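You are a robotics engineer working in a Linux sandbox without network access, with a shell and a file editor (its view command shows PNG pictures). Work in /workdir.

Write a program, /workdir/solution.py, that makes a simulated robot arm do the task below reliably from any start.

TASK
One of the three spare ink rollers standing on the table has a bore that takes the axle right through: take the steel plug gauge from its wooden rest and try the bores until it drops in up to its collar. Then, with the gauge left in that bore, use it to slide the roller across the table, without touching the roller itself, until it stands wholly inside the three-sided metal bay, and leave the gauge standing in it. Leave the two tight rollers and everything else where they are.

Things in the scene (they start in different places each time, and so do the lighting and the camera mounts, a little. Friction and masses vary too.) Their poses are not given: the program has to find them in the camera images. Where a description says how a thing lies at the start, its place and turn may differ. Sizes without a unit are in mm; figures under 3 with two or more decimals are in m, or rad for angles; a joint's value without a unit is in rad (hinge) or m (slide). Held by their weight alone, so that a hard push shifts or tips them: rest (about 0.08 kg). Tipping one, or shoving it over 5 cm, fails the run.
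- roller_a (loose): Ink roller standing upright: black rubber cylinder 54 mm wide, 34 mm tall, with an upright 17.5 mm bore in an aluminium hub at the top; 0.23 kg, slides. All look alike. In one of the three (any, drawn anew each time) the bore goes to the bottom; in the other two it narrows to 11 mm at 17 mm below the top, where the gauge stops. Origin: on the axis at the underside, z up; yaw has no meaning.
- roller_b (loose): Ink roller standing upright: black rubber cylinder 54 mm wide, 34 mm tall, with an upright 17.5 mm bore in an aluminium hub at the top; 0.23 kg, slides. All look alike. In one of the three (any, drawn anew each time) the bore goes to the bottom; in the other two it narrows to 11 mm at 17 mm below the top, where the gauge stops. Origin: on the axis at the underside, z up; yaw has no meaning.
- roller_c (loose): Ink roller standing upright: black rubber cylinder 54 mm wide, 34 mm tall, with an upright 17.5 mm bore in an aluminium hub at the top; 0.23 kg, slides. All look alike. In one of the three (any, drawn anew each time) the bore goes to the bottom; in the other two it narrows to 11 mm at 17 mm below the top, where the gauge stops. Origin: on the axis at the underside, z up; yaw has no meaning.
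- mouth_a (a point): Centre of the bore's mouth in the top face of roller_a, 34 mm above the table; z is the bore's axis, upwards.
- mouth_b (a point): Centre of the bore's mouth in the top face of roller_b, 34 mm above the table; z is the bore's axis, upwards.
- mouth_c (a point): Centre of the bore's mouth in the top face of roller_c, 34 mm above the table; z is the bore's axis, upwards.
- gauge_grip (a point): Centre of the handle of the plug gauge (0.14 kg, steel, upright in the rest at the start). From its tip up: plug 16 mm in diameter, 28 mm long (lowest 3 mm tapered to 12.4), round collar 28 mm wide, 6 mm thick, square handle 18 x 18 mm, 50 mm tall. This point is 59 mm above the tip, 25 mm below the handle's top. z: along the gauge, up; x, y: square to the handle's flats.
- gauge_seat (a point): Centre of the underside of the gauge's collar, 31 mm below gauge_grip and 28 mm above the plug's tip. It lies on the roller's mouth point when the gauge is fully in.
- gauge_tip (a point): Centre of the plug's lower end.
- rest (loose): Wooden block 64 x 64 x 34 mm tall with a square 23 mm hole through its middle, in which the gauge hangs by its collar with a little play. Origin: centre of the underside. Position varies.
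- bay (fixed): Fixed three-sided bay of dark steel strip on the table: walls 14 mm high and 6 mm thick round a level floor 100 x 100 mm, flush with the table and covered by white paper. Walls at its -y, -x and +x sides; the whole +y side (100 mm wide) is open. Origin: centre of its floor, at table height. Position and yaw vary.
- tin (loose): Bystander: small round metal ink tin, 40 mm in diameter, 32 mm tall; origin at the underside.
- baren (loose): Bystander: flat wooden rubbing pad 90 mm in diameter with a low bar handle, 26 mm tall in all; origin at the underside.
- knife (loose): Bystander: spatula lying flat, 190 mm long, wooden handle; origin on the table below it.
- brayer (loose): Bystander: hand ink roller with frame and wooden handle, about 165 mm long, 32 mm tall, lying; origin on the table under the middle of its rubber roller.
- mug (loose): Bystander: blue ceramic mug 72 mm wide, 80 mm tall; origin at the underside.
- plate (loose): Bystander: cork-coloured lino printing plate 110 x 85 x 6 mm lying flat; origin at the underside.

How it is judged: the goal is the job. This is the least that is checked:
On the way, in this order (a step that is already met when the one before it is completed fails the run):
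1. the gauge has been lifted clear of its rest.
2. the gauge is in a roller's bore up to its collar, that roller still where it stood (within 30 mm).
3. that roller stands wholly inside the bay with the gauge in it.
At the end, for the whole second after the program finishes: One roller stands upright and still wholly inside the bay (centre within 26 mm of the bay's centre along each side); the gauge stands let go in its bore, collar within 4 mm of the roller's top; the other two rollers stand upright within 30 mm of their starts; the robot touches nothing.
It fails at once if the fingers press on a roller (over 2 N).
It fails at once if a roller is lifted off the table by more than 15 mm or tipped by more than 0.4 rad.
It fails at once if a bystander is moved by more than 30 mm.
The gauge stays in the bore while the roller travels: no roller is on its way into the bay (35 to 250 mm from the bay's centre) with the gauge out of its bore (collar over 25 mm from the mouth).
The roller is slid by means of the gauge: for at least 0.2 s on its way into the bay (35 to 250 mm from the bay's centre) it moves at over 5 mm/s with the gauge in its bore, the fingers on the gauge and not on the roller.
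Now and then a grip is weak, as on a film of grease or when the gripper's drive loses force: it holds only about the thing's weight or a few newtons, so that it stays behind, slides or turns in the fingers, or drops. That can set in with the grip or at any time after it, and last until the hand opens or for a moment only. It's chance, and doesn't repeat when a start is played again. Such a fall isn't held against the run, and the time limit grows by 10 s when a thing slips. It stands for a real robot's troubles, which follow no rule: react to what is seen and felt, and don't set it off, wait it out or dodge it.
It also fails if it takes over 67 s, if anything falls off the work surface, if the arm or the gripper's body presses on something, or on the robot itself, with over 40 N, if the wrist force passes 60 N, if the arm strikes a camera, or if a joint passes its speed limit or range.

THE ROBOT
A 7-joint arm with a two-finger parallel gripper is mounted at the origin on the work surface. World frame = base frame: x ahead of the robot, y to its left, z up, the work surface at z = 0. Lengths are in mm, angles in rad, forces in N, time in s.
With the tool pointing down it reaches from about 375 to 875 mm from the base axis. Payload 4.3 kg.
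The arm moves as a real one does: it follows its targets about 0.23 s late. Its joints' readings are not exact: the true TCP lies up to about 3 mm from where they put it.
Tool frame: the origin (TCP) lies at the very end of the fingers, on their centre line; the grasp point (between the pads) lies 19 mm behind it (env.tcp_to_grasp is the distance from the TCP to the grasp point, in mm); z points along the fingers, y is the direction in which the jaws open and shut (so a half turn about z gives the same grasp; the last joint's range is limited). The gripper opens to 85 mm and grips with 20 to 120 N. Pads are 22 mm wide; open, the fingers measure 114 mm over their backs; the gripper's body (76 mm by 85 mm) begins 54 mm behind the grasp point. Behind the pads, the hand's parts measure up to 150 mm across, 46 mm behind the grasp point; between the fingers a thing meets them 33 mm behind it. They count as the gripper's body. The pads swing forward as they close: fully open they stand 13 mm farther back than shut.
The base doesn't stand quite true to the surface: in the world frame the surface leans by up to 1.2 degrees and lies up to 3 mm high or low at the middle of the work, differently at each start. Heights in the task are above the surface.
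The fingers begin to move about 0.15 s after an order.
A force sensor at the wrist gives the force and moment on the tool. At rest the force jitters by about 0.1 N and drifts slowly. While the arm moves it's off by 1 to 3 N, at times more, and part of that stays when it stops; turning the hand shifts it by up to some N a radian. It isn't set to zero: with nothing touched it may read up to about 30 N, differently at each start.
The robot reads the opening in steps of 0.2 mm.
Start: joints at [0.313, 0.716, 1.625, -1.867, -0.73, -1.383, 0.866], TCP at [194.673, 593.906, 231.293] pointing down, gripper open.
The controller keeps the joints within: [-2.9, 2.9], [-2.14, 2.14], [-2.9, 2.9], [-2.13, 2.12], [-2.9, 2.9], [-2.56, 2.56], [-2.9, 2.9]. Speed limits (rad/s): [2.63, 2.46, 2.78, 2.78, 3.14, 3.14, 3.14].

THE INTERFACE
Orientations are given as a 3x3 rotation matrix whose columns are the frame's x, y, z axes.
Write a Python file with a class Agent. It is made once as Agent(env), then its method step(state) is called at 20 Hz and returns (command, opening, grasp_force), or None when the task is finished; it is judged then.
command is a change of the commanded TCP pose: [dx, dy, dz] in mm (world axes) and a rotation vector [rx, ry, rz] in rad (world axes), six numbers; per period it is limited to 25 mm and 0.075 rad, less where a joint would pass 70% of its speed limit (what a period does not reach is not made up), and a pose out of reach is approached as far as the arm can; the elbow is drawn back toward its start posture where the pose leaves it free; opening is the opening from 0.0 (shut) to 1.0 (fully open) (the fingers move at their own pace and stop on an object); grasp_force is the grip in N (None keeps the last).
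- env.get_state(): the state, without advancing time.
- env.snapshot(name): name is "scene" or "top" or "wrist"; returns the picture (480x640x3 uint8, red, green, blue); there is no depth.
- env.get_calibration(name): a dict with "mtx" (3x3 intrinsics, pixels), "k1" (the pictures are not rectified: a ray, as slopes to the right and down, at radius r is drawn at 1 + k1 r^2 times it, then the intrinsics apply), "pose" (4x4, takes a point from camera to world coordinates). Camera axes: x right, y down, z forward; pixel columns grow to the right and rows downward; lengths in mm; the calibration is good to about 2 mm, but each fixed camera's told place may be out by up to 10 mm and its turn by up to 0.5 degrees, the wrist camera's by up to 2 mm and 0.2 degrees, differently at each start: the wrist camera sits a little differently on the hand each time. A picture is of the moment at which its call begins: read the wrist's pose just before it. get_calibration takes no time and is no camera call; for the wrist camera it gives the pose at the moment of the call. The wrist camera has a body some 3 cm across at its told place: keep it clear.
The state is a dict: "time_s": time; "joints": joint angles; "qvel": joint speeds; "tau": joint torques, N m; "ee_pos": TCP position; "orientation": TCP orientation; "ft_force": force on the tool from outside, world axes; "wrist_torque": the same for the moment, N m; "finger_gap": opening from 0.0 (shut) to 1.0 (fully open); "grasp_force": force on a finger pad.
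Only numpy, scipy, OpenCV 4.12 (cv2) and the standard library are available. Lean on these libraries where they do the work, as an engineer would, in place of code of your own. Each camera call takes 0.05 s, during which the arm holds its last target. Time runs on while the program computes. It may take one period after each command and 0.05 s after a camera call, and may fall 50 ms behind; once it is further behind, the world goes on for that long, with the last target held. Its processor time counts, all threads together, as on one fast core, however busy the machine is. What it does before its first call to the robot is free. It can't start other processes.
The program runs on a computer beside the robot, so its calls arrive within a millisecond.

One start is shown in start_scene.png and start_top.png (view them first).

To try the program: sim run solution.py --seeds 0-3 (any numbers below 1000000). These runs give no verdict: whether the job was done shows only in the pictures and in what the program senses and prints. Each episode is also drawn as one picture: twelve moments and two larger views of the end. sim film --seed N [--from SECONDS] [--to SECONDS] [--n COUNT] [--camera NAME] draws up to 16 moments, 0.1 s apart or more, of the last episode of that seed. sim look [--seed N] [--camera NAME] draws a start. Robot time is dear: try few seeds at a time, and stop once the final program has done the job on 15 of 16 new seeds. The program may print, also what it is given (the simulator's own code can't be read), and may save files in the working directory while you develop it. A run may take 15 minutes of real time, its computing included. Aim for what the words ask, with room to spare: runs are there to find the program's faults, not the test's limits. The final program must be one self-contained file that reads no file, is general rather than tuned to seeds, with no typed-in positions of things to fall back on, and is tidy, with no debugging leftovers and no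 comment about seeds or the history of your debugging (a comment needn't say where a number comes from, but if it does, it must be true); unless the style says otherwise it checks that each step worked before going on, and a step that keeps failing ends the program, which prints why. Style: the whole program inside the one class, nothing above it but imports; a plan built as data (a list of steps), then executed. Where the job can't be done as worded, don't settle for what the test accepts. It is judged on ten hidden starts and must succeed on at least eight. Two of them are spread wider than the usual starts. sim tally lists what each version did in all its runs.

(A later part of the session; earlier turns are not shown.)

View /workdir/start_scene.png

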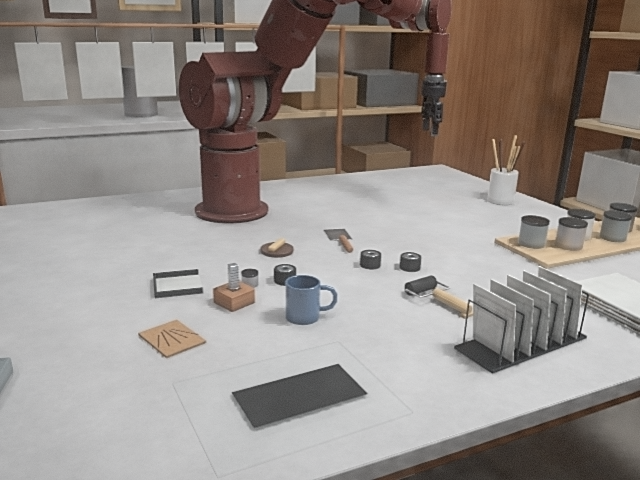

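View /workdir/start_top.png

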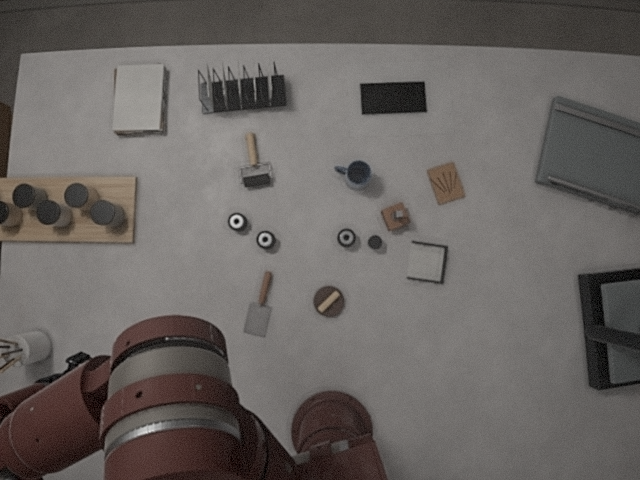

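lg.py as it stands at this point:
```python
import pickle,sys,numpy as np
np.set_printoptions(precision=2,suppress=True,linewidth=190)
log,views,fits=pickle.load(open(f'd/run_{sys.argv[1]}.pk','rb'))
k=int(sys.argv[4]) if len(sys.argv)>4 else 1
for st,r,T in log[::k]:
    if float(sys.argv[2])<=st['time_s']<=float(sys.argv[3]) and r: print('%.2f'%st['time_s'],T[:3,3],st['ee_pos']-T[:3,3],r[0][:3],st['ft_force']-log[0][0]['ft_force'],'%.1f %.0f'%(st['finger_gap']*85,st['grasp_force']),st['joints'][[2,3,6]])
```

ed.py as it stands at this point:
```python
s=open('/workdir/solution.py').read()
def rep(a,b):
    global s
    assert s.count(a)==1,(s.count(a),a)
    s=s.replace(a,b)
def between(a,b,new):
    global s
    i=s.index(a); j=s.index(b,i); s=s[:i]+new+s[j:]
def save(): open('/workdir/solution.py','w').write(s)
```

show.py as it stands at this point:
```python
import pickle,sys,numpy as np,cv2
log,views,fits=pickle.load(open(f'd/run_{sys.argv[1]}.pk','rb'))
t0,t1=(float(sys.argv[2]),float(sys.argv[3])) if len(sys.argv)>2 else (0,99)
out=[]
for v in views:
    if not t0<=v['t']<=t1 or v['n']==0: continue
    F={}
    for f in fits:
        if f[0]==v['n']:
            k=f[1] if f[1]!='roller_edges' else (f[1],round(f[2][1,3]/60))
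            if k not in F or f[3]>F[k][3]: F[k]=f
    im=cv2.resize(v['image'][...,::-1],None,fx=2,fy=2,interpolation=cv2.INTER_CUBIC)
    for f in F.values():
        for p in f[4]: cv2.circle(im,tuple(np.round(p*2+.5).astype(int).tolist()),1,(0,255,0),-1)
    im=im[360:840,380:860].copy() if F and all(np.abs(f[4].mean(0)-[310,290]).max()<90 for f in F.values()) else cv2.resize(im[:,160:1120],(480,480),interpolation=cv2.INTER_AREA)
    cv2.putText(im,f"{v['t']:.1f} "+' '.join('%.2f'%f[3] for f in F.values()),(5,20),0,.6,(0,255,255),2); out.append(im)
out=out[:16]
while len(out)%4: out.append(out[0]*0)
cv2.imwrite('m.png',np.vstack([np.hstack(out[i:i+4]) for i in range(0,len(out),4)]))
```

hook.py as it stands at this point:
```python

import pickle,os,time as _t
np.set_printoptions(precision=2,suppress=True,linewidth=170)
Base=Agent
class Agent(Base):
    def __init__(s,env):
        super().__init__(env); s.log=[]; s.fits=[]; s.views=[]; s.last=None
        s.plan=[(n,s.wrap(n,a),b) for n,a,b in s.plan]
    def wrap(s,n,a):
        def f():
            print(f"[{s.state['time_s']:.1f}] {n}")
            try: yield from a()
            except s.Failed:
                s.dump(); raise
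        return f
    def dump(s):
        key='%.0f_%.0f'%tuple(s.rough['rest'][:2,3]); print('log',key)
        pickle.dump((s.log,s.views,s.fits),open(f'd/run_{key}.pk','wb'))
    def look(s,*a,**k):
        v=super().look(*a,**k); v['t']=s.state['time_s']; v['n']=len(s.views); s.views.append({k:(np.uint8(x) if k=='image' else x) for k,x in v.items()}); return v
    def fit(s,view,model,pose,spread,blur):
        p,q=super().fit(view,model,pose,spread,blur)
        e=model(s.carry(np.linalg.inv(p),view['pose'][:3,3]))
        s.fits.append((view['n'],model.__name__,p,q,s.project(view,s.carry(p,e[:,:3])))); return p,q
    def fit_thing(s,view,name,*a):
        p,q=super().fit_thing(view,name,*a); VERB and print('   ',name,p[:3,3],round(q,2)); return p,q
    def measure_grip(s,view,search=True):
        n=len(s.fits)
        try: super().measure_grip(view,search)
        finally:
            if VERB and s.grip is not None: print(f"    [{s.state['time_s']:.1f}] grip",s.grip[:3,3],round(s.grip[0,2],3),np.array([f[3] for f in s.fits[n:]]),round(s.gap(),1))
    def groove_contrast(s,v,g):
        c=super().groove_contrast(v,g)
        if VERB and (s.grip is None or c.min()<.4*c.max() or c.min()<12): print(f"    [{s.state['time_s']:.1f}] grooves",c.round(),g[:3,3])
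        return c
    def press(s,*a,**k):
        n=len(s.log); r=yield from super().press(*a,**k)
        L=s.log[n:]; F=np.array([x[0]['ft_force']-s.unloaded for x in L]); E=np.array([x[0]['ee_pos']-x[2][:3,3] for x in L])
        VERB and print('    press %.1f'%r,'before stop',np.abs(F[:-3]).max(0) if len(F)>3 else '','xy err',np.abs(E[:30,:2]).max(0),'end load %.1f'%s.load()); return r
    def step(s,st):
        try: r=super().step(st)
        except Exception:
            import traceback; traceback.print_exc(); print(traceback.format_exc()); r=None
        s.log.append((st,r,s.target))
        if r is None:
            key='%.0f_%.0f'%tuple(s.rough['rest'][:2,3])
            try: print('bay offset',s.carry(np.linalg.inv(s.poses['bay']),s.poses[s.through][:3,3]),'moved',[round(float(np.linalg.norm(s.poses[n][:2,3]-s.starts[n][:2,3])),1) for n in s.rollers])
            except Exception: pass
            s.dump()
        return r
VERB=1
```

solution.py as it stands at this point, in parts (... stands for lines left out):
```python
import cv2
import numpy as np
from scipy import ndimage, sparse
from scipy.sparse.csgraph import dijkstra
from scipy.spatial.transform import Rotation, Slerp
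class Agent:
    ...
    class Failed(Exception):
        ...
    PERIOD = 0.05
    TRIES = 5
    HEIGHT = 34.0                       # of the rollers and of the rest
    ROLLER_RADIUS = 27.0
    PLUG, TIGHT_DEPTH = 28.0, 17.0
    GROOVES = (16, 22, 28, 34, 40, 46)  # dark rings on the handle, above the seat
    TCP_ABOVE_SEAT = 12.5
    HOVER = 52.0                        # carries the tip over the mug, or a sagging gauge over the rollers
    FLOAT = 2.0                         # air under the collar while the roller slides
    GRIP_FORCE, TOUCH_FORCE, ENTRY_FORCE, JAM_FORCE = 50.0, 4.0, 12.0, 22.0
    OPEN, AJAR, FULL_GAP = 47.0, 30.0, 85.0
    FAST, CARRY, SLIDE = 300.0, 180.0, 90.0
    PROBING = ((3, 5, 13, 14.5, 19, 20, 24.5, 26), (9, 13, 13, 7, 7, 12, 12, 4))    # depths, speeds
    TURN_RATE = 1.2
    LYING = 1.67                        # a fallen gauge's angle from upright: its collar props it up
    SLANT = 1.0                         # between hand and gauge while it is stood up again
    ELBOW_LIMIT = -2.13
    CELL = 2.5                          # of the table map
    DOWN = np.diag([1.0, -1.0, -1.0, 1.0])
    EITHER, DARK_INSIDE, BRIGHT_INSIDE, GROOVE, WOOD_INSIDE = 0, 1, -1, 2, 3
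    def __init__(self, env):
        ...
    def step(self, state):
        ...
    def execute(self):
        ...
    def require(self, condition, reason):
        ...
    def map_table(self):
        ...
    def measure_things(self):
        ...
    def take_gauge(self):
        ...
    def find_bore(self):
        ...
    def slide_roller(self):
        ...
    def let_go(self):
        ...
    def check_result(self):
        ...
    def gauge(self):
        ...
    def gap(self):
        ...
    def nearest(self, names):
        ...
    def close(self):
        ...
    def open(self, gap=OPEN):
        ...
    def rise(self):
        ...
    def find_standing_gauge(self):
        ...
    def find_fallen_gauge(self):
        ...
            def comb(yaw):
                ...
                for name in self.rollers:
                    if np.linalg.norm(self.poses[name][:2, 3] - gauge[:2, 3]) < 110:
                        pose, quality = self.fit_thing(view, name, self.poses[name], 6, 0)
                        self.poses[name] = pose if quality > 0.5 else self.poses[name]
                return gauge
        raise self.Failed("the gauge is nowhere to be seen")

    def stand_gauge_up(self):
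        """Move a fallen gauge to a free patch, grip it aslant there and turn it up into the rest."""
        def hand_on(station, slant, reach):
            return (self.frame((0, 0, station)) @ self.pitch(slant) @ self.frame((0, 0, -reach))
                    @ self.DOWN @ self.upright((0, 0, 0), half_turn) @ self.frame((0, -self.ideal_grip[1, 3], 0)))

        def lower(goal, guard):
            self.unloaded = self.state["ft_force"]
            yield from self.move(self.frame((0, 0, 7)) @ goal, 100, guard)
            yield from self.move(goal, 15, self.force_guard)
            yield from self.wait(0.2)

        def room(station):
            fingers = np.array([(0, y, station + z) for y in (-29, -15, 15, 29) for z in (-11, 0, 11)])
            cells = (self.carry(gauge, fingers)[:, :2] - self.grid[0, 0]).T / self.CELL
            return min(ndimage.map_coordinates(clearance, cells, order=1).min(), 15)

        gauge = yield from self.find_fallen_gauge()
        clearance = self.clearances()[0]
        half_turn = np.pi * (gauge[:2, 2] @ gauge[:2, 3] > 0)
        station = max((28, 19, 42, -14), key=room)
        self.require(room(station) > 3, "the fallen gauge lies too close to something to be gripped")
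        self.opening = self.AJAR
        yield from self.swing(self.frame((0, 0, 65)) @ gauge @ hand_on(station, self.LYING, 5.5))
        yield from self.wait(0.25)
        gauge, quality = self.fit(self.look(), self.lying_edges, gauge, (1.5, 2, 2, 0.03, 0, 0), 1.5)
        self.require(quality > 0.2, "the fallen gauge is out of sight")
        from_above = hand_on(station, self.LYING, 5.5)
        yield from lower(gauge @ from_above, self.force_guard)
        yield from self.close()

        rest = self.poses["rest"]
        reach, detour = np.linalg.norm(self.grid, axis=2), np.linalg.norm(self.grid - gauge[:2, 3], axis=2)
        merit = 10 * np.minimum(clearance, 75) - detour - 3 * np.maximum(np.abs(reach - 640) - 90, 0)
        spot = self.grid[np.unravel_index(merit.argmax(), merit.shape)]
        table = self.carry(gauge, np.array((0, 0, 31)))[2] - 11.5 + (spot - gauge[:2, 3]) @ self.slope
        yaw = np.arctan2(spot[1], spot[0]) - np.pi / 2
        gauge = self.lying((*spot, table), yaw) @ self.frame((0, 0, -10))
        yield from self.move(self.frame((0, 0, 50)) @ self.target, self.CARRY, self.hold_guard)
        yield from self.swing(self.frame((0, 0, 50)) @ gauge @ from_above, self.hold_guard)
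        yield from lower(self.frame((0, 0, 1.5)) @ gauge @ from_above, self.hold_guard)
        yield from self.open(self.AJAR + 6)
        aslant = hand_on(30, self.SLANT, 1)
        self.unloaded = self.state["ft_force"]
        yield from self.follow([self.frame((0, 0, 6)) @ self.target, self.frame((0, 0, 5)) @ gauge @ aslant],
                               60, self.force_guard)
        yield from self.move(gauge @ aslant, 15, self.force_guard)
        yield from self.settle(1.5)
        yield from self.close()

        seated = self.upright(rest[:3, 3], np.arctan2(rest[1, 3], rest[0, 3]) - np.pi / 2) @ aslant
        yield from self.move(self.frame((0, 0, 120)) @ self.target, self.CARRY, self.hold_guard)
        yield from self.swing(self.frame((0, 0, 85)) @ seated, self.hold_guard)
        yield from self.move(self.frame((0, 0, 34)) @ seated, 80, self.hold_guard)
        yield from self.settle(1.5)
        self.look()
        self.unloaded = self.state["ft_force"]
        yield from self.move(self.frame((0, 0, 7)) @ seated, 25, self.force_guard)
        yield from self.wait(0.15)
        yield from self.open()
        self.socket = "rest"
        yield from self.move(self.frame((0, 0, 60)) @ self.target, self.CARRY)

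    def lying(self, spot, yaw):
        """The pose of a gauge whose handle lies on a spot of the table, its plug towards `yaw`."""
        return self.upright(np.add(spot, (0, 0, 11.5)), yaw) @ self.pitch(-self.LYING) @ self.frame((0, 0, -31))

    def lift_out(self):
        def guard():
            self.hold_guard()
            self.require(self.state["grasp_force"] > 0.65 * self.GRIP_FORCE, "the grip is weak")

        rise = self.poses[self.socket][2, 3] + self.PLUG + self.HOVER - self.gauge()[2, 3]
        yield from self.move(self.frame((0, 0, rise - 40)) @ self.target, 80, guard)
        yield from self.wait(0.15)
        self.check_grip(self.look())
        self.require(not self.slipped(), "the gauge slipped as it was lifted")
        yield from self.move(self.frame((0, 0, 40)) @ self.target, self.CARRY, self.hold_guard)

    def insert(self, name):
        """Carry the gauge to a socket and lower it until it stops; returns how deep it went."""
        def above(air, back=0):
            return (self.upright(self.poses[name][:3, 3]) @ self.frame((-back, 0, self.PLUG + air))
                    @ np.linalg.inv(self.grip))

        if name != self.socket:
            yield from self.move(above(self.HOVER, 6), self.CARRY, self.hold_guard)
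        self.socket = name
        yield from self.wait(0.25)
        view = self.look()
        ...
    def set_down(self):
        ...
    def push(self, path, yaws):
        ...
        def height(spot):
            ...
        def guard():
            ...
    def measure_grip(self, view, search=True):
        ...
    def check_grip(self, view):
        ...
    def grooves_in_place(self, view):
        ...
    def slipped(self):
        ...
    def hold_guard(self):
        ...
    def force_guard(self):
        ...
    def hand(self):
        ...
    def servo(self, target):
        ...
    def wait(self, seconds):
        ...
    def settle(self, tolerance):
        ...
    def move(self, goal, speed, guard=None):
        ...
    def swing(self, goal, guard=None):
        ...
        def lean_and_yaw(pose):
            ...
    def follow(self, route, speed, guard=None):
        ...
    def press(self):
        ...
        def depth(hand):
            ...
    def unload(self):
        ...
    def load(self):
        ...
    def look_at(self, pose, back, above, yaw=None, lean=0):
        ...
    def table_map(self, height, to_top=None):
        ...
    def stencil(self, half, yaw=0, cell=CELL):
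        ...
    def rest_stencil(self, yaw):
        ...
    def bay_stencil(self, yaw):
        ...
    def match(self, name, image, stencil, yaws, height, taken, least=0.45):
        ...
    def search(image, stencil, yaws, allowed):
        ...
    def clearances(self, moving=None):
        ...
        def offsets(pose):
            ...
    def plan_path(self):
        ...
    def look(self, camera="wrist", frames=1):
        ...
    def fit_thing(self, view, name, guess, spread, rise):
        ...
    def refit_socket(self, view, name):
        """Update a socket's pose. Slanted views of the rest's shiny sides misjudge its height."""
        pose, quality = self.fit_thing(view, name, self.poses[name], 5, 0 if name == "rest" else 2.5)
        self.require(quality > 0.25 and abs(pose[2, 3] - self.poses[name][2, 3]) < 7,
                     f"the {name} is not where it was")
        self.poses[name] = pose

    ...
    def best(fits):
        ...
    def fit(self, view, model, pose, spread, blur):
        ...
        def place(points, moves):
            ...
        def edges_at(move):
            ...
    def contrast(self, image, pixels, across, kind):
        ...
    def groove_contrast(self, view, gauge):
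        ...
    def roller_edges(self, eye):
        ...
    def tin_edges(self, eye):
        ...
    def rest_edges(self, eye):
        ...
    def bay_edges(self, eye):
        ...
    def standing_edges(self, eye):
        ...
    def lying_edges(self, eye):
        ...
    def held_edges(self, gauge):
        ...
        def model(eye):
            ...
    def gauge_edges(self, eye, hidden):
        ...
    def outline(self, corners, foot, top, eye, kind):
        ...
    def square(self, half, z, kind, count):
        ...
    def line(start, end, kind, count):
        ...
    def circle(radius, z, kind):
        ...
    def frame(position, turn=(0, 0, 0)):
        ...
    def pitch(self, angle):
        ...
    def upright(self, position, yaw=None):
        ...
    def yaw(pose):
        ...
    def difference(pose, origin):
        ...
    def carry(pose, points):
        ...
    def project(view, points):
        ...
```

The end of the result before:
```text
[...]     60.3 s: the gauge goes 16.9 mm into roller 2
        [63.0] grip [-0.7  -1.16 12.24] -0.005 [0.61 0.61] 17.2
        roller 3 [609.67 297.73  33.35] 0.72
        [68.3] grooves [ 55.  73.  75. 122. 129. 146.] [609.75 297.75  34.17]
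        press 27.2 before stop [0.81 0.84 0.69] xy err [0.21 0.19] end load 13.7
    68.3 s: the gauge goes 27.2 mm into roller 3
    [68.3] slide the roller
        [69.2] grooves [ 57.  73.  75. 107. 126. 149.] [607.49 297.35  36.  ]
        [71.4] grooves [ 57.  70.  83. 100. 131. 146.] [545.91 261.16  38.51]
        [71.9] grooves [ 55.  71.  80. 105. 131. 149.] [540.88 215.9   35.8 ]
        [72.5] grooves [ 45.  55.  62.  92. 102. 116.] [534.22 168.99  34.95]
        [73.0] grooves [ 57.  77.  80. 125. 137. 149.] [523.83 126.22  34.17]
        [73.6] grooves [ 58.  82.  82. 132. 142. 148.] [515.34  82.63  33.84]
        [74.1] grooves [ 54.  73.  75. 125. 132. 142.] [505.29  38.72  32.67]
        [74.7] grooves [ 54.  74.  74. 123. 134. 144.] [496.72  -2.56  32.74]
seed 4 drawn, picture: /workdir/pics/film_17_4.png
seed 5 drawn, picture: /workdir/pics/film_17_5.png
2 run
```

```bash
cd /workdir; python3 lg.py 632_-112 19.5 21.8 2; sim film --seed 5 --from 25 --to 45 --n 16 --camera scene; sim film --seed 4 --from 19 --to 24.7 --n 12 --camera wrist
```

```text
19.57 [593.14  12.1   11.04] [-1.1   1.32 19.03] [ 0.07 -0.11 -2.34] [ 1.07 -0.67 -0.39] 30.1 0 [ 1.11 -2.08  2.22]
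19.68 [593.19  12.01   8.66] [-0.99  1.24 12.86] [ 0.04 -0.05 -0.76] [ 0.77  0.4  -0.69] 30.1 0 [ 1.09 -2.08  2.23]
19.77 [593.19  12.01   8.31] [-0.85  0.95  6.74] [ 0.02 -0.02 -0.21] [ 1.52 -0.16 -0.41] 30.1 0 [ 1.08 -2.08  2.24]
19.88 [593.19  12.01   7.49] [-0.65  0.79  3.77] [ 0.01 -0.02 -0.45] [ 0.53 -0.31  0.04] 30.1 0 [ 1.07 -2.08  2.25]
19.98 [593.19  12.01   6.21] [-0.15  0.73  3.52] [ 0.   -0.01 -0.69] [ 0.53 -1.07  0.05] 30.1 0 [ 1.07 -2.08  2.25]
20.07 [593.19  12.01   4.81] [0.44 0.52 4.19] [-0.01 -0.01 -0.71] [ 0.07 -1.03  0.26] 30.1 0 [ 1.07 -2.08  2.26]
20.18 [593.19  12.01   3.41] [0.64 0.19 4.44] [-0.02 -0.   -0.72] [ 0.77 -0.99  0.18] 30.1 0 [ 1.07 -2.08  2.26]
20.27 [593.19  12.01   2.36] [0.41 0.03 3.79] [-0.01  0.   -0.48] [ 0.58 -0.62 -0.09] 30.1 0 [ 1.06 -2.08  2.26]
20.38 [593.19  12.01   1.77] [0.08 0.13 2.57] [-0.   -0.   -0.23] [ 0.76 -0.82  0.03] 30.1 0 [ 1.06 -2.08  2.26]
20.48 [593.19  12.01   1.66] [-0.14  0.32  1.24] [ 0.   -0.01  0.01] [ 0.47 -0.44  0.34] 30.1 0 [ 1.06 -2.08  2.26]
20.57 [593.19  12.01   1.66] [-0.22  0.42  0.36] [ 0.01 -0.01  0.01] [ 0.96 -0.75  0.18] 30.1 0 [ 1.06 -2.08  2.26]
20.68 [593.19  12.01   1.66] [-0.19  0.4   0.02] [ 0.   -0.01  0.01] [ 0.74 -1.12 -0.02] 30.1 0 [ 1.06 -2.08  2.26]
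20.77 [593.19  12.01   1.66] [-0.11  0.34 -0.04] [ 0.   -0.01  0.  ] [ 0.78 -1.    0.14] 30.1 0 [ 1.06 -2.08  2.27]
20.88 [593.19  12.01   1.66] [-0.06  0.28 -0.05] [ 0.   -0.01  0.  ] [ 0.82 -1.02  0.13] 24.1 0 [ 1.06 -2.08  2.27]
20.98 [593.19  12.01   1.66] [ 0.01  0.23 -0.02] [-0.   -0.01  0.  ] [-0.57 -0.18 11.22] 16.7 54 [ 1.06 -2.08  2.27]
21.07 [593.19  12.01   1.66] [ 0.03  0.23 -0.02] [-0.   -0.01  0.  ] [-0.76 -0.21 11.23] 16.7 54 [ 1.06 -2.08  2.27]
21.18 [593.19  12.01   3.04] [ 0.02  0.22 -1.42] [-0.   -0.    1.39] [ 1.54 -0.63  1.73] 17.0 39 [ 1.06 -2.08  2.27]
21.27 [593.19  12.01   9.99] [ 0.    0.22 -8.38] [-0.   -0.    4.17] [ 0.7  -1.07  0.01] 17.9 4 [ 1.06 -2.08  2.27]
21.38 [593.19  12.01  22.49] [ -0.     0.21 -20.86] [ 0.   -0.    6.96] [ 1.18 -0.69 -0.06] 17.9 4 [ 1.06 -2.08  2.27]
21.48 [593.19  12.01  37.77] [ -0.86   1.97 -33.76] [ 0.02 -0.05  7.02] [ 1.47 -1.   -1.03] 17.9 4 [ 1.06 -2.08  2.26]
21.57 [593.19  12.01  47.49] [ -2.28   3.3  -34.14] [ 0.06 -0.08  4.24] [-0.23  0.79  0.38] 17.9 2 [ 1.08 -2.08  2.24]
21.68 [591.85  15.15  27.8 ] [0. 0. 0.] [ -1.31   3.07 -22.43] [ 0.23 -0.55  0.82] 7.9 0 [ 1.1  -2.08  2.23]
picture: /workdir/pics/part_2_5.png
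picture: /workdir/pics/part_3_4.png
```

View /workdir/pics/part_2_5.png

View /workdir/pics/part_3_4.png

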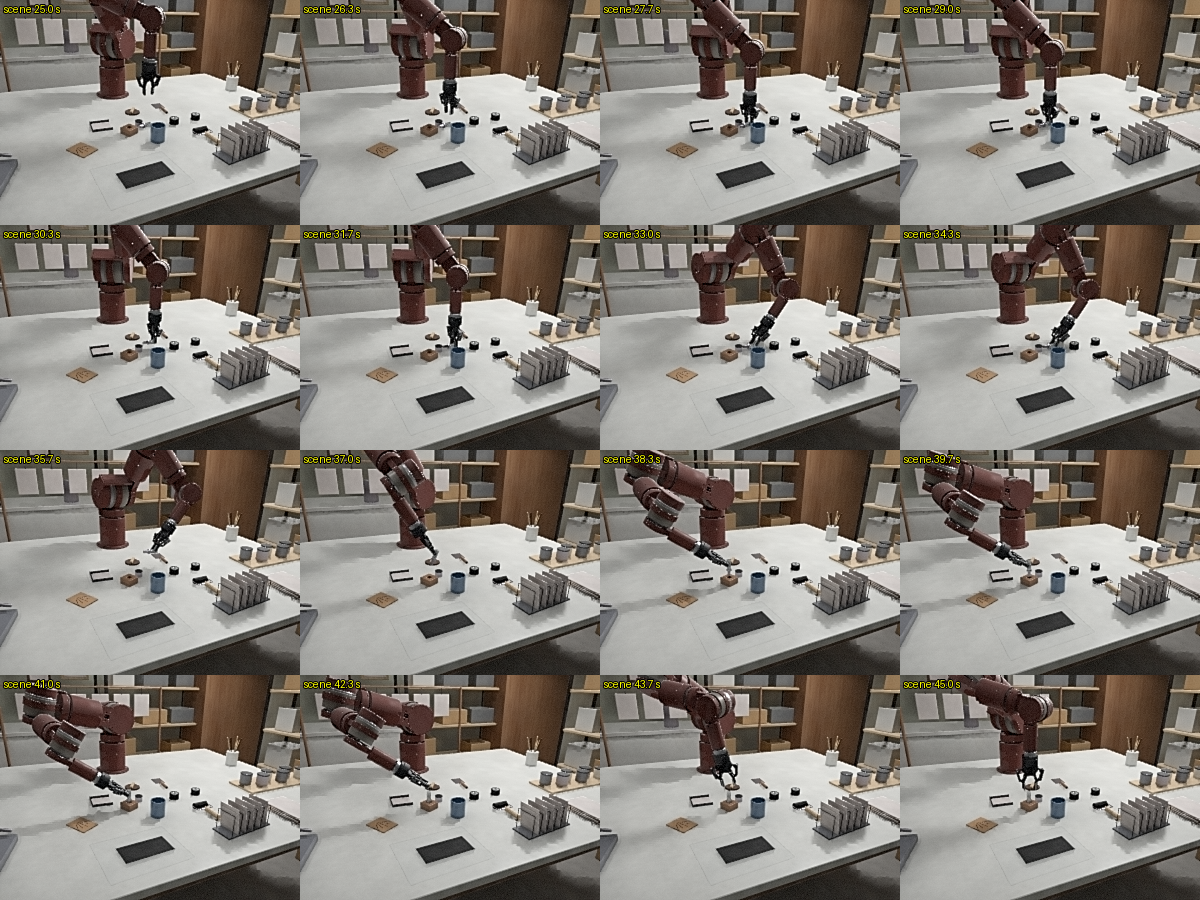

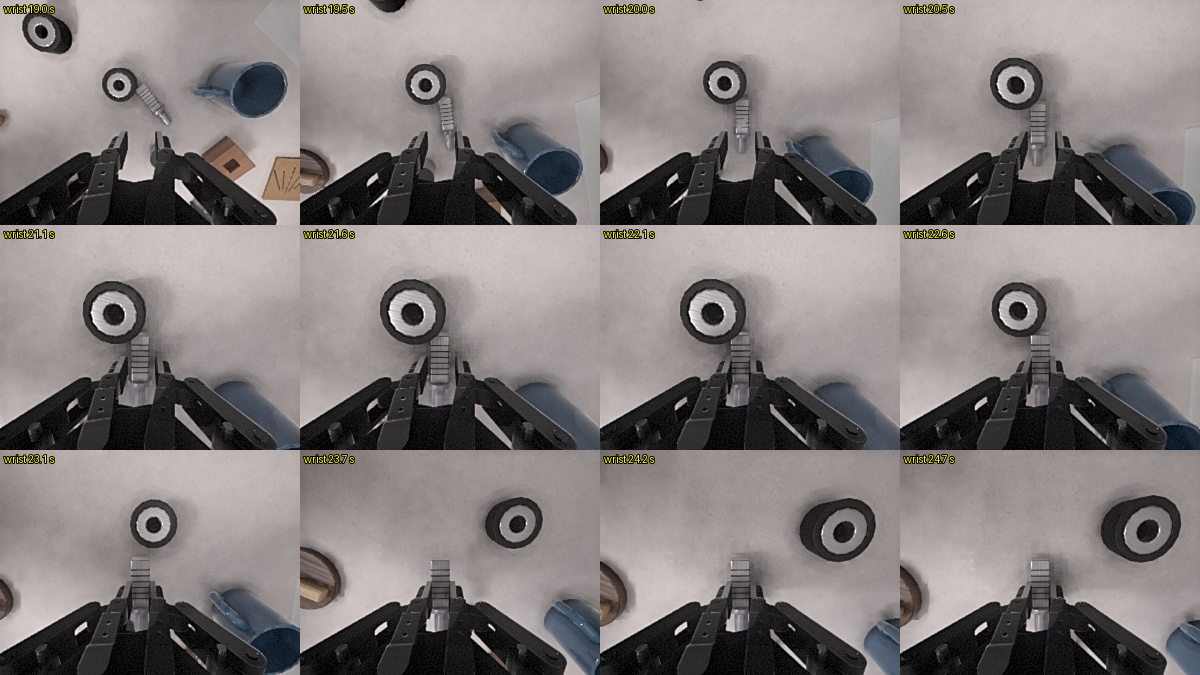

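```bash
cd /workdir; python3 - <<'E'
from ed import *
between("    def stand_gauge_up(","    def lying(",'''    def stand_gauge_up(self):
        """Grip a fallen gauge with the hand aslant, turn it upright and put it into the rest.

        The arm can do that best with the plug pointing clockwise round the base; a gauge that
        lies otherwise, or with something behind its handle, is moved first.
        """
        gauge = yield from self.find_fallen_gauge()
        clearance = self.clearances()[0]
        radial = gauge[:2, 3] / np.linalg.norm(gauge[:2, 3])
        handy = gauge[:2, 2] @ (-radial[1], radial[0]) > 0.7
        half_turn = np.pi * (gauge[:2, 2] @ radial > 0.3)
        if handy and self.room(clearance, gauge, 33, range(15, 80, 10)) > 4:
            gauge = yield from self.approach_fallen(gauge, self.hand_on(30, self.SLANT, 1, half_turn))
        else:
            gauge = yield from self.move_fallen(gauge, clearance, half_turn)
        aslant = self.hand_on(30, self.SLANT, 1, half_turn)
        yield from self.move(gauge @ aslant, 15, self.force_guard)
        yield from self.settle(1.5)
        yield from self.close()
        rest = self.poses["rest"][:3, 3]
        seated = self.upright(rest, np.arctan2(rest[1], rest[0]) - np.pi / 2) @ aslant
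        yield from self.move(self.frame((0, 0, 115)) @ self.target, self.CARRY, self.hold_guard)
        yield from self.swing(self.frame((0, 0, 85)) @ seated, self.hold_guard)
        yield from self.move(self.frame((0, 0, 34)) @ seated, 100, self.hold_guard)
        yield from self.settle(2)
        self.unloaded = self.state["ft_force"]
        yield from self.move(self.frame((0, 0, 25)) @ seated, 12, self.force_guard)
        yield from self.move(self.frame((0, 0, 9)) @ seated, 40, self.force_guard)
        yield from self.open()
        self.socket = "rest"
        yield from self.move(self.frame((0, 0, 60)) @ self.target, self.CARRY)

    def move_fallen(self, gauge, clearance, half_turn):
        """Lay the gauge on a free patch, ending with the open hand aslant over it; returns its pose."""
        rooms = {station: min(self.room(clearance, gauge, 29, (station - 11, station, station + 11)), 15)
                 for station in (28, 19, 42, -14)}
        station = max(rooms, key=rooms.get)
        self.require(rooms[station] > 3, "the fallen gauge lies too close to something to be gripped")
        plumb = self.hand_on(station, self.LYING, 5, half_turn)
        gauge = yield from self.approach_fallen(gauge, plumb)
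        yield from self.move(gauge @ plumb, 15, self.force_guard)
        yield from self.wait(0.2)
        yield from self.close()
        reach, detour = np.linalg.norm(self.grid, axis=2), np.linalg.norm(self.grid - gauge[:2, 3], axis=2)
        merit = 10 * np.minimum(clearance, 75) - detour - 3 * np.maximum(np.abs(reach - 640) - 90, 0)
        spot = self.grid[np.unravel_index(merit.argmax(), merit.shape)]
        table = self.carry(gauge, np.array((0, 0, 31)))[2] - 11.5 + (spot - gauge[:2, 3]) @ self.slope
        laid = self.lying((*spot, table), np.arctan2(spot[1], spot[0]) - np.pi / 2) @ self.frame((0, 0, -10))
        yield from self.move(self.frame((0, 0, 50)) @ self.target, self.CARRY, self.hold_guard)
        yield from self.swing(self.frame((0, 0, 50)) @ laid @ plumb, self.hold_guard)
        yield from self.move(self.frame((0, 0, 7)) @ laid @ plumb, 80, self.hold_guard)
        self.unloaded = self.state["ft_force"]
        while self.load() < self.TOUCH_FORCE and self.target[2, 3] > (laid @ plumb)[2, 3] - 6:
            yield self.servo(self.frame((0, 0, -5 * self.PERIOD)) @ self.target)
        gauge = self.hand() @ np.linalg.inv(plumb)
        yield self.servo(self.frame((0, 0, 6)) @ self.hand())
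        yield from self.open(self.AJAR + 5)
        yield from self.move(self.frame((0, 0, 6)) @ gauge @ self.hand_on(30, self.SLANT, 1, half_turn),
                             60, self.force_guard)
        return gauge

    def approach_fallen(self, gauge, hand_on):
        """Bring the hand to just above its grip on a fallen gauge; returns the gauge's pose."""
        self.opening = self.AJAR
        yield from self.swing(self.frame((0, 0, 65)) @ gauge @ hand_on)
        yield from self.wait(0.25)
        gauge, quality = self.fit(self.look(), self.lying_edges, gauge, (1.5, 2, 2, 0.03, 0, 0), 1.5)
        self.require(quality > 0.15, "the fallen gauge is out of sight")
        self.unloaded = self.state["ft_force"]
        yield from self.move(self.frame((0, 0, 8)) @ gauge @ hand_on, 90, self.force_guard)
        return gauge

    def hand_on(self, station, slant, beyond, half_turn):
        """The tool in the gauge's frame, tipped by `slant` about a point `station` along its axis."""
        return (self.frame((0, 0, station)) @ self.pitch(slant) @ self.frame((0, 0, -beyond)) @ self.DOWN
                @ self.frame((0, 0, 0), (0, 0, half_turn)) @ self.frame((0, -self.ideal_grip[1, 3], 0)))

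    def room(self, clearance, gauge, half_width, stations):
        """The least clearance over a strip of the table along a fallen gauge."""
        strip = np.array([(0, y, z) for y in np.linspace(-half_width, half_width, 7) for z in stations])
        cells = (self.carry(gauge, strip)[:, :2] - self.grid[0, 0]).T / self.CELL
        return ndimage.map_coordinates(clearance, cells, order=1).min()

''')
rep("TURN_RATE = 1.2","TURN_RATE = 1.3")
rep("self.require(quality > 0.25 and abs(","self.require(quality > 0.15 and abs(")
save()
s=open('/workdir/hook.py').read()
s=s.replace("            print('log',key)\n","").replace("        if r is None:\n","""        if r is None:
            w=[l[0]['time_s'] for l in s.log if l[1] and l[1][1]==0 and 16<l[0]['finger_gap']*85<18.3 and l[0]['grasp_force']<35]; print('weak',len(w),np.array(w[:1]+w[-1:]))
""").replace("c.min()<.4*c.max() or c.min()<12","c.min()<12")
open('/workdir/hook.py','w').write(s)
E
cat solution.py hook.py drop.py > devd.py; sim run devd.py --seeds 4,6 | grep -v "^        roller\|tin \[\|bay \["
```

```text
seed 4: stopped at 61.48 s: the force at the wrist passed 60 N (61.48 s, 0.65 s of it while the program computed)
  peaks (forces smoothed over 0.04 s; joint_speed as a share of its limit): {'wrist_N': 63.55, 'joint_speed': 0.56}
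  printed:
    [0.0] map the table
    [0.0] measure the things
        rest [ 666.46 -195.7    31.86] 0.57
    [7.4] take the gauge
        rest [ 666.26 -195.89   31.86] 0.29
        [9.0] grooves [31. 39. 35. 43. 56. 46.] [ 667.28 -195.88   31.79]
        [10.8] grip [ 0.25 -1.65 12.4 ] 0.001 [0.56 0.54 0.56 0.55 0.56 0.55] 17.4
    [12.4] find the through bore
    log 660_-195
    13.8 s: 'find the through bore' failed: the fingers have lost the gauge
    [13.8] take the gauge
        [15.0] grooves [74. 81. 77. 76. 74. 67.] [662.57 -28.14  12.41]
        rest [ 665.23 -193.6    31.86] 0.27
        [35.0] grooves [39. 32. 37. 49. 52. 52.] [ 664.33 -194.64   31.82]
        [36.9] grip [-1.49 -1.65 11.39] 0.012 [0.53 0.52 0.53 0.53 0.54 0.53] 17.2
    [38.4] find the through bore
        [40.3] grip [-1.71 -1.67 11.6 ] 0.015 [0.59 0.59] 17.2
        press 17.3 before stop [1.15 0.78 0.97] xy err [0.19 0.12] end load 10.0
    44.3 s: the gauge goes 17.3 mm into roller 2
        [46.9] grip [-1.64 -1.63 11.12] 0.02 [0.53 0.53] 17.2
        press 28.0 before stop [0.92 0.76 0.76] xy err [0.31 0.08] end load 17.3
    52.4 s: the gauge goes 28.0 mm into roller 1
    [52.4] slide the roller
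    log 660_-195
    55.3 s: 'slide the roller' failed: the hand has run into something
    [55.3] take the gauge
        press 26.1 before stop [0.54 0.92 0.62] xy err [6.43 9.96] end load 46.8
        [57.5] grip [ 0.86 -1.57 11.45] -0.002 [0.53 0.52 0.53 0.53 0.52 0.44 0.53] 17.2
    [57.5] find the through bore
    [57.5] slide the roller
seed 6: stopped at 67.00 s: out of time (67.0 s, 0.68 s of it while the program computed)
  peaks (forces smoothed over 0.04 s; joint_speed as a share of its limit): {'wrist_N': 16.04, 'joint_speed': 0.43}
  printed:
    [0.0] map the table
    [0.0] measure the things
        rest [ 658.06 -117.4    34.21] 0.68
    [7.6] take the gauge
        rest [ 656.01 -118.25   34.21] 0.47
        [9.4] grooves [31. 42. 48. 57. 60. 58.] [ 658.44 -117.79   34.1 ]
        [11.2] grip [-0.67 -1.2  14.55] 0.0 [0.52 0.43 0.51 0.53 0.55 0.56] 17.2
    [12.8] find the through bore
        [14.2] grooves [12.  1.  0.  0.  0.  6.] [638.89  26.86 114.07]
        [14.2] grip [-0.67 -1.2  14.55] 0.0 [] 0.0
    log 658_-120
    14.2 s: 'find the through bore' failed: the fingers have lost the gauge
    [14.2] take the gauge
        [16.4] grooves [0. 2. 6. 1. 0. 2.] [646.83  33.37  33.61]
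        [17.4] grooves [138. 139. 133. 145. 147. 118.] [619.86 -56.27  14.06]
    log 658_-120
    21.3 s: 'take the gauge' failed: the fingers did not close on the handle's flats
    [21.3] take the gauge
        rest [ 656.53 -115.45   34.21] 0.45
        [24.5] grooves [0. 0. 1. 2. 1. 1.] [ 658.17 -116.23   34.19]
        [25.3] grooves [  3. 105. 120. 107. 114. 147.] [625.53 -56.46  14.74]
        [26.4] grooves [128. 132. 120. 142. 142. 115.] [621.91 -54.09  14.22]
        rest [ 655.11 -116.1    34.21] 0.47
        [46.1] grooves [ 0. 32. 27. 25. 51. 48.] [ 658.55 -115.94   34.08]
        [48.0] grip [-4.45 -1.12 13.25] 0.057 [0.43 0.29 0.43 0.43 0.36 0.48] 17.2
    [49.5] find the through bore
        [50.9] grip [-5.03 -1.1  12.36] 0.082 [0.58 0.58] 17.2
        press 17.3 before stop [0.47 0.57 0.69] xy err [0.18 0.06] end load 10.3
    54.9 s: the gauge goes 17.3 mm into roller 1
        [57.6] grip [-5.25 -1.09 12.67] 0.083 [0.55 0.55] 17.2
        press 17.3 before stop [0.93 0.45 0.65] xy err [1.75 0.26] end load 11.3
    61.6 s: the gauge goes 17.3 mm into roller 3
        [64.1] grip [-5.44 -1.11 12.95] 0.084 [0.56 0.56] 17.2
seed 4 drawn, picture: /workdir/pics/film_19_4.png
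seed 6 drawn, picture: /workdir/pics/film_19_6.png
2 run
```

```bash
cd /workdir; python3 lg.py 660_-195 52.3 55.4; python3 lg.py 658_-120 20 21.4 2;  python3 show.py 658_-120 14 51; sim film --seed 4 --from 52.5 --to 61.4 --n 16 --camera wrist
```

View /workdir/m.png

```text
52.32 [647.43 181.9   44.27] [ 0.  0. -2.] [-0.   -0.    2.92] [-0.58 -0.08  7.38] 17.2 54 [ 1.35 -1.88  0.96]
52.37 [647.43 181.9   47.2 ] [ 0.07  0.02 -5.  ] [-0.   -0.    2.93] [-3.7  -1.41 15.92] 17.2 55 [ 1.35 -1.88  0.96]
52.47 [647.43 181.9   47.2 ] [ 0.08  0.03 -5.  ] [-0.   -0.   -0.01] [-4.27 -1.61 15.88] 17.2 55 [ 1.35 -1.88  0.96]
52.52 [647.43 181.9   47.2 ] [ 0.08  0.03 -5.  ] [-0.   -0.    0.02] [-4.16 -1.67 15.84] 17.2 55 [ 1.35 -1.88  0.96]
52.57 [647.43 181.9   47.2 ] [ 0.08  0.03 -5.  ] [-0.   -0.    0.08] [-4.25 -1.63 15.83] 17.2 55 [ 1.35 -1.88  0.96]
52.62 [647.43 181.9   47.2 ] [ 0.1   0.01 -4.96] [-0.   -0.    0.09] [-4.82 -0.75  9.94] 17.2 55 [ 1.35 -1.88  0.96]
52.67 [647.43 181.9   44.2 ] [ 0.09 -0.01 -1.84] [-0.    0.   -2.91] [-0.03  0.37 -0.88] 17.2 53 [ 1.35 -1.88  0.96]
52.72 [647.41 181.89  44.2 ] [-0.09  0.02 -1.68] [-0.02 -0.01  0.09] [ 0.43  0.25 -1.54] 17.2 53 [ 1.35 -1.88  0.96]
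52.77 [647.37 181.87  44.2 ] [-0.41  0.09 -1.48] [-0.03 -0.02  0.09] [ 0.19  0.24 -1.43] 17.2 53 [ 1.35 -1.88  0.96]
52.82 [647.31 181.85  44.2 ] [-0.56  0.12 -1.27] [-0.04 -0.03  0.09] [ 1.21  0.31 -2.06] 17.2 53 [ 1.35 -1.88  0.96]
52.87 [647.23 181.81  44.2 ] [-0.45  0.1  -0.99] [-0.06 -0.04  0.04] [ 0.58  0.37 -1.9 ] 17.2 53 [ 1.35 -1.88  0.96]
52.92 [647.14 181.77  44.21] [-0.27  0.05 -0.61] [-0.09 -0.04  0.02] [ 0.66  0.48 -2.3 ] 17.2 53 [ 1.35 -1.88  0.97]
52.97 [647.02 181.72  44.21] [-0.14  0.03 -0.02] [-0.11 -0.05  0.01] [ 0.62  0.41 -1.44] 17.2 53 [ 1.35 -1.88  0.99]
53.02 [646.9  181.66  44.21] [-0.11  0.26  0.66] [-0.1  -0.05 -0.01] [ 1.01 -0.07 -1.19] 17.2 53 [ 1.35 -1.88  1.01]
53.07 [646.78 181.61  44.21] [-0.07  0.75  1.05] [-0.1  -0.07 -0.02] [ 0.7  -0.7  -1.19] 17.2 53 [ 1.35 -1.88  1.04]
53.12 [646.67 181.56  44.21] [-0.19  1.06  1.02] [-0.1  -0.07 -0.02] [ 1.45 -0.37 -0.18] 17.2 53 [ 1.34 -1.88  1.08]
53.17 [646.55 181.5   44.21] [-0.52  0.93  0.71] [-0.09 -0.07 -0.01] [ 3.67 -0.23  1.42] 17.2 53 [ 1.34 -1.88  1.13]
53.22 [646.43 181.45  44.21] [-1.01  0.61  0.31] [-0.08 -0.06 -0.  ] [ 3.34 -0.47  0.6 ] 17.2 53 [ 1.33 -1.88  1.18]
53.27 [646.31 181.4   44.21] [-1.65  0.3  -0.07] [-0.06 -0.05  0.  ] [2.72 0.42 0.07] 17.2 53 [ 1.32 -1.88  1.23]
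53.37 [646.2  181.34  44.21] [-2.71 -0.1  -0.44] [-0.04 -0.04  0.01] [ 1.62 -0.31 -0.83] 17.2 53 [ 1.3  -1.88  1.34]
53.42 [646.08 181.29  44.21] [-2.71 -0.19 -0.37] [-0.04 -0.04  0.01] [ 1.75  0.63 -1.36] 17.2 53 [ 1.29 -1.88  1.38]
53.47 [645.96 181.24  44.21] [-2.53 -0.13 -0.25] [-0.05 -0.04  0.01] [ 1.25  0.4  -1.03] 17.2 53 [ 1.29 -1.88  1.43]
53.52 [645.85 181.18  44.21] [-2.41  0.09 -0.18] [-0.05 -0.05  0.  ] [ 0.62 -0.03 -0.57] 17.2 53 [ 1.28 -1.87  1.48]
53.57 [645.73 181.13  44.21] [-2.37  0.28 -0.22] [-0.05 -0.05  0.01] [ 1.27 -0.64 -0.7 ] 17.2 53 [ 1.27 -1.87  1.54]
53.62 [645.61 181.08  44.21] [-2.37  0.3  -0.32] [-0.05 -0.05  0.01] [ 2.91  0.06 -0.  ] 17.2 53 [ 1.26 -1.87  1.59]
53.67 [645.49 181.02  44.21] [-2.35  0.18 -0.42] [-0.05 -0.05  0.01] [ 1.49 -1.11 -0.8 ] 17.2 53 [ 1.25 -1.87  1.65]
53.72 [645.38 180.97  44.21] [-2.31  0.04 -0.49] [-0.05 -0.05  0.01] [ 1.7  -0.35 -1.74] 17.2 53 [ 1.24 -1.87  1.71]
53.77 [642.39 178.58  44.12] [ 0.6   2.28 -0.44] [-2.92 -2.39 -0.08] [ 1.34 -0.79 -3.46] 17.2 53 [ 1.23 -1.86  1.77]
53.82 [638.92 175.71  44.02] [ 4.01  5.05 -0.33] [-3.41 -2.85 -0.09] [ 1.22 -0.32 -3.65] 17.2 53 [ 1.23 -1.86  1.83]
53.92 [635.51 172.79  43.91] [ 7.04  7.54 -0.07] [-3.34 -2.91 -0.09] [ 2.    0.84 -1.77] 17.2 53 [ 1.21 -1.86  1.93]
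53.97 [632.16 169.78  43.81] [10.44 10.09  0.42] [-3.32 -3.01 -0.1 ] [ 1.53  1.8  -2.47] 17.2 53 [ 1.21 -1.86  1.96]
54.02 [628.87 166.71  43.72] [14.21 12.82  1.31] [-3.33 -3.12 -0.12] [ 1.54  0.33 -1.54] 17.2 53 [ 1.2  -1.86  1.98]
54.07 [625.64 163.59  43.62] [17.01 16.02  2.08] [-3.29 -3.19 -0.14] [ 2.12  0.95 -1.35] 17.2 53 [ 1.2  -1.86  2.  ]
54.12 [622.43 160.43  43.52] [18.33 18.12  2.1 ] [-3.27 -3.24 -0.14] [4.12 2.54 1.45] 17.2 54 [ 1.2  -1.87  2.01]
54.17 [619.24 157.26  43.43] [18.26 18.83  1.49] [-3.24 -3.26 -0.12] [4.07 2.84 0.95] 17.2 54 [ 1.2  -1.88  2.02]
54.22 [616.06 154.08  43.33] [17.31 18.53  0.71] [-3.2  -3.24 -0.1 ] [3.19 3.54 1.36] 17.2 54 [ 1.2  -1.9   2.02]
54.27 [612.89 150.89  43.24] [16.17 17.81  0.14] [-3.16 -3.22 -0.08] [3.77 3.64 0.27] 17.2 54 [ 1.21 -1.91  2.02]
54.32 [609.71 147.7   43.14] [15.37 17.15 -0.08] [-3.14 -3.19 -0.08] [ 3.33  2.54 -0.2 ] 17.2 54 [ 1.21 -1.93  2.02]
54.37 [606.54 144.52  43.04] [15.14 16.77  0.01] [-3.13 -3.18 -0.08] [2.45 3.04 0.63] 17.2 54 [ 1.21 -1.94  2.02]
54.47 [603.37 141.33  42.95] [12.91 13.14  0.43] [-3.15 -3.17 -0.1 ] [ 1.02  1.34 -1.58] 17.2 53 [ 1.22 -1.96  2.01]
54.52 [600.2  138.14  42.85] [14.1  13.15  0.69] [-3.17 -3.17 -0.1 ] [ 0.37  1.08 -2.18] 17.2 53 [ 1.22 -1.97  2.01]
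54.57 [597.03 134.94  42.76] [15.44 13.6   0.89] [-3.2  -3.19 -0.11] [ 1.13  1.71 -2.86] 17.2 53 [ 1.22 -1.98  2.01]
54.62 [593.88 131.73  42.66] [16.57 14.44  1.  ] [-3.18 -3.17 -0.11] [ 2.02  1.66 -2.  ] 17.2 53 [ 1.22 -1.99  2.01]
54.67 [590.74 128.51  42.57] [17.38 15.51  1.06] [-3.16 -3.2  -0.11] [2.26 3.6  0.79] 17.2 53 [ 1.22 -2.    2.  ]
54.72 [587.64 125.25  42.48] [17.76 16.51  1.09] [-3.13 -3.25 -0.11] [2.78 4.56 1.51] 17.2 54 [ 1.23 -2.01  2.  ]
54.77 [584.59 121.94  42.38] [17.69 17.19  1.07] [-3.07 -3.31 -0.11] [2.37 4.16 1.07] 17.2 53 [ 1.23 -2.02  1.99]
54.82 [581.64 118.55  42.29] [17.32 17.63  1.02] [-2.98 -3.4  -0.1 ] [3.24 3.29 1.72] 17.2 54 [ 1.23 -2.04  1.98]
54.87 [578.82 115.04  42.61] [16.94 18.14  0.64] [-2.83 -3.52  0.3 ] [10.93 12.74 12.57] 17.2 55 [ 1.23 -2.05  1.97]
54.92 [576.17 111.41  42.92] [16.84 19.09  0.39] [-2.68 -3.65  0.3 ] [3.72 6.08 7.34] 17.2 54 [ 1.23 -2.06  1.96]
55.02 [573.68 107.66  42.84] [14.09 17.44  1.12] [-2.53 -3.8  -0.12] [ 1.84  1.95 -2.71] 17.2 53 [ 1.23 -2.08  1.93]
55.07 [571.36 103.81  42.77] [14.36 18.77  1.55] [-2.39 -3.92 -0.12] [ 1.2   1.78 -1.57] 17.2 53 [ 1.23 -2.09  1.91]
55.12 [569.16  99.88  42.7 ] [14.59 20.46  1.72] [-2.28 -4.02 -0.11] [ 3.04  1.98 -2.11] 17.2 53 [ 1.22 -2.1   1.89]
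55.17 [567.05  95.91  42.63] [14.56 21.8   1.55] [-2.51 -4.43 -0.27] [ 2.81  2.79 -0.45] 17.2 54 [ 1.21 -2.11  1.86]
55.22 [565.    91.91  42.57] [14.27 22.13  1.12] [-2.36 -4.28 -0.16] [3.17 3.81 2.66] 17.2 54 [ 1.19 -2.11  1.83]
55.27 [577.56 110.79  43.52] [0. 0. 0.] [12.19 18.61  0.89] [13.58 32.74 27.32] 17.2 57 [ 1.16 -2.11  1.79]
20.02 [630.53 -65.17  17.37] [-0.51 -0.04  2.9 ] [ 0.01 -0.   -0.58] [-0.05 -0.64  0.73] 30.1 0 [ 1.16 -1.96  1.81]
20.12 [630.53 -65.17  15.92] [ 0.12 -0.16  3.53] [-0.01  0.   -0.72] [-0.12 -0.82  0.39] 30.1 0 [ 1.16 -1.96  1.81]
20.22 [630.53 -65.17  14.46] [ 0.61 -0.48  4.22] [-0.02  0.01 -0.74] [-0.15 -0.88  0.78] 30.1 0 [ 1.16 -1.96  1.81]
20.32 [630.53 -65.17  13.01] [ 0.69 -0.72  4.28] [-0.02  0.02 -0.74] [-0.44 -0.37  0.12] 30.1 0 [ 1.15 -1.96  1.81]
20.42 [630.53 -65.17  11.92] [ 0.57 -0.67  3.58] [-0.01  0.02 -0.49] [ 0.08 -0.61  0.36] 30.1 0 [ 1.15 -1.96  1.81]
20.52 [630.53 -65.17  11.31] [ 0.3  -0.42  2.41] [-0.01  0.01 -0.24] [-0.46 -0.65  0.39] 30.1 0 [ 1.15 -1.96  1.82]
20.62 [630.53 -65.17  11.19] [-0.17 -0.12  1.04] [0.01 0.   0.01] [-0.64 -1.23  0.36] 30.1 0 [ 1.15 -1.96  1.82]
20.72 [630.53 -65.17  11.19] [-0.26 -0.03  0.18] [0.01 0.   0.01] [-0.16 -1.02  0.29] 30.1 0 [ 1.15 -1.96  1.82]
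20.82 [630.53 -65.17  11.19] [-0.13 -0.05 -0.16] [0.   0.   0.01] [-0.18 -1.18  0.28] 30.1 0 [ 1.15 -1.96  1.82]
20.92 [630.53 -65.17  11.19] [-0.02 -0.09 -0.31] [0.   0.   0.01] [-0.12 -0.91  0.48] 30.1 0 [ 1.15 -1.96  1.82]
21.02 [630.53 -65.17  11.19] [ 0.06 -0.11 -0.43] [-0.    0.    0.01] [-0.19 -1.02  0.21] 24.1 0 [ 1.15 -1.96  1.82]
21.12 [630.53 -65.17  11.19] [ 0.11 -0.11 -0.58] [-0.    0.    0.01] [-0.53 -1.23  5.06] 13.9 51 [ 1.15 -1.96  1.82]
21.22 [630.53 -65.17  11.19] [ 0.15 -0.12 -0.69] [-0.    0.    0.02] [-1.07 -1.95  7.16] 13.9 51 [ 1.15 -1.96  1.82]
picture: /workdir/pics/part_4_4.png
```

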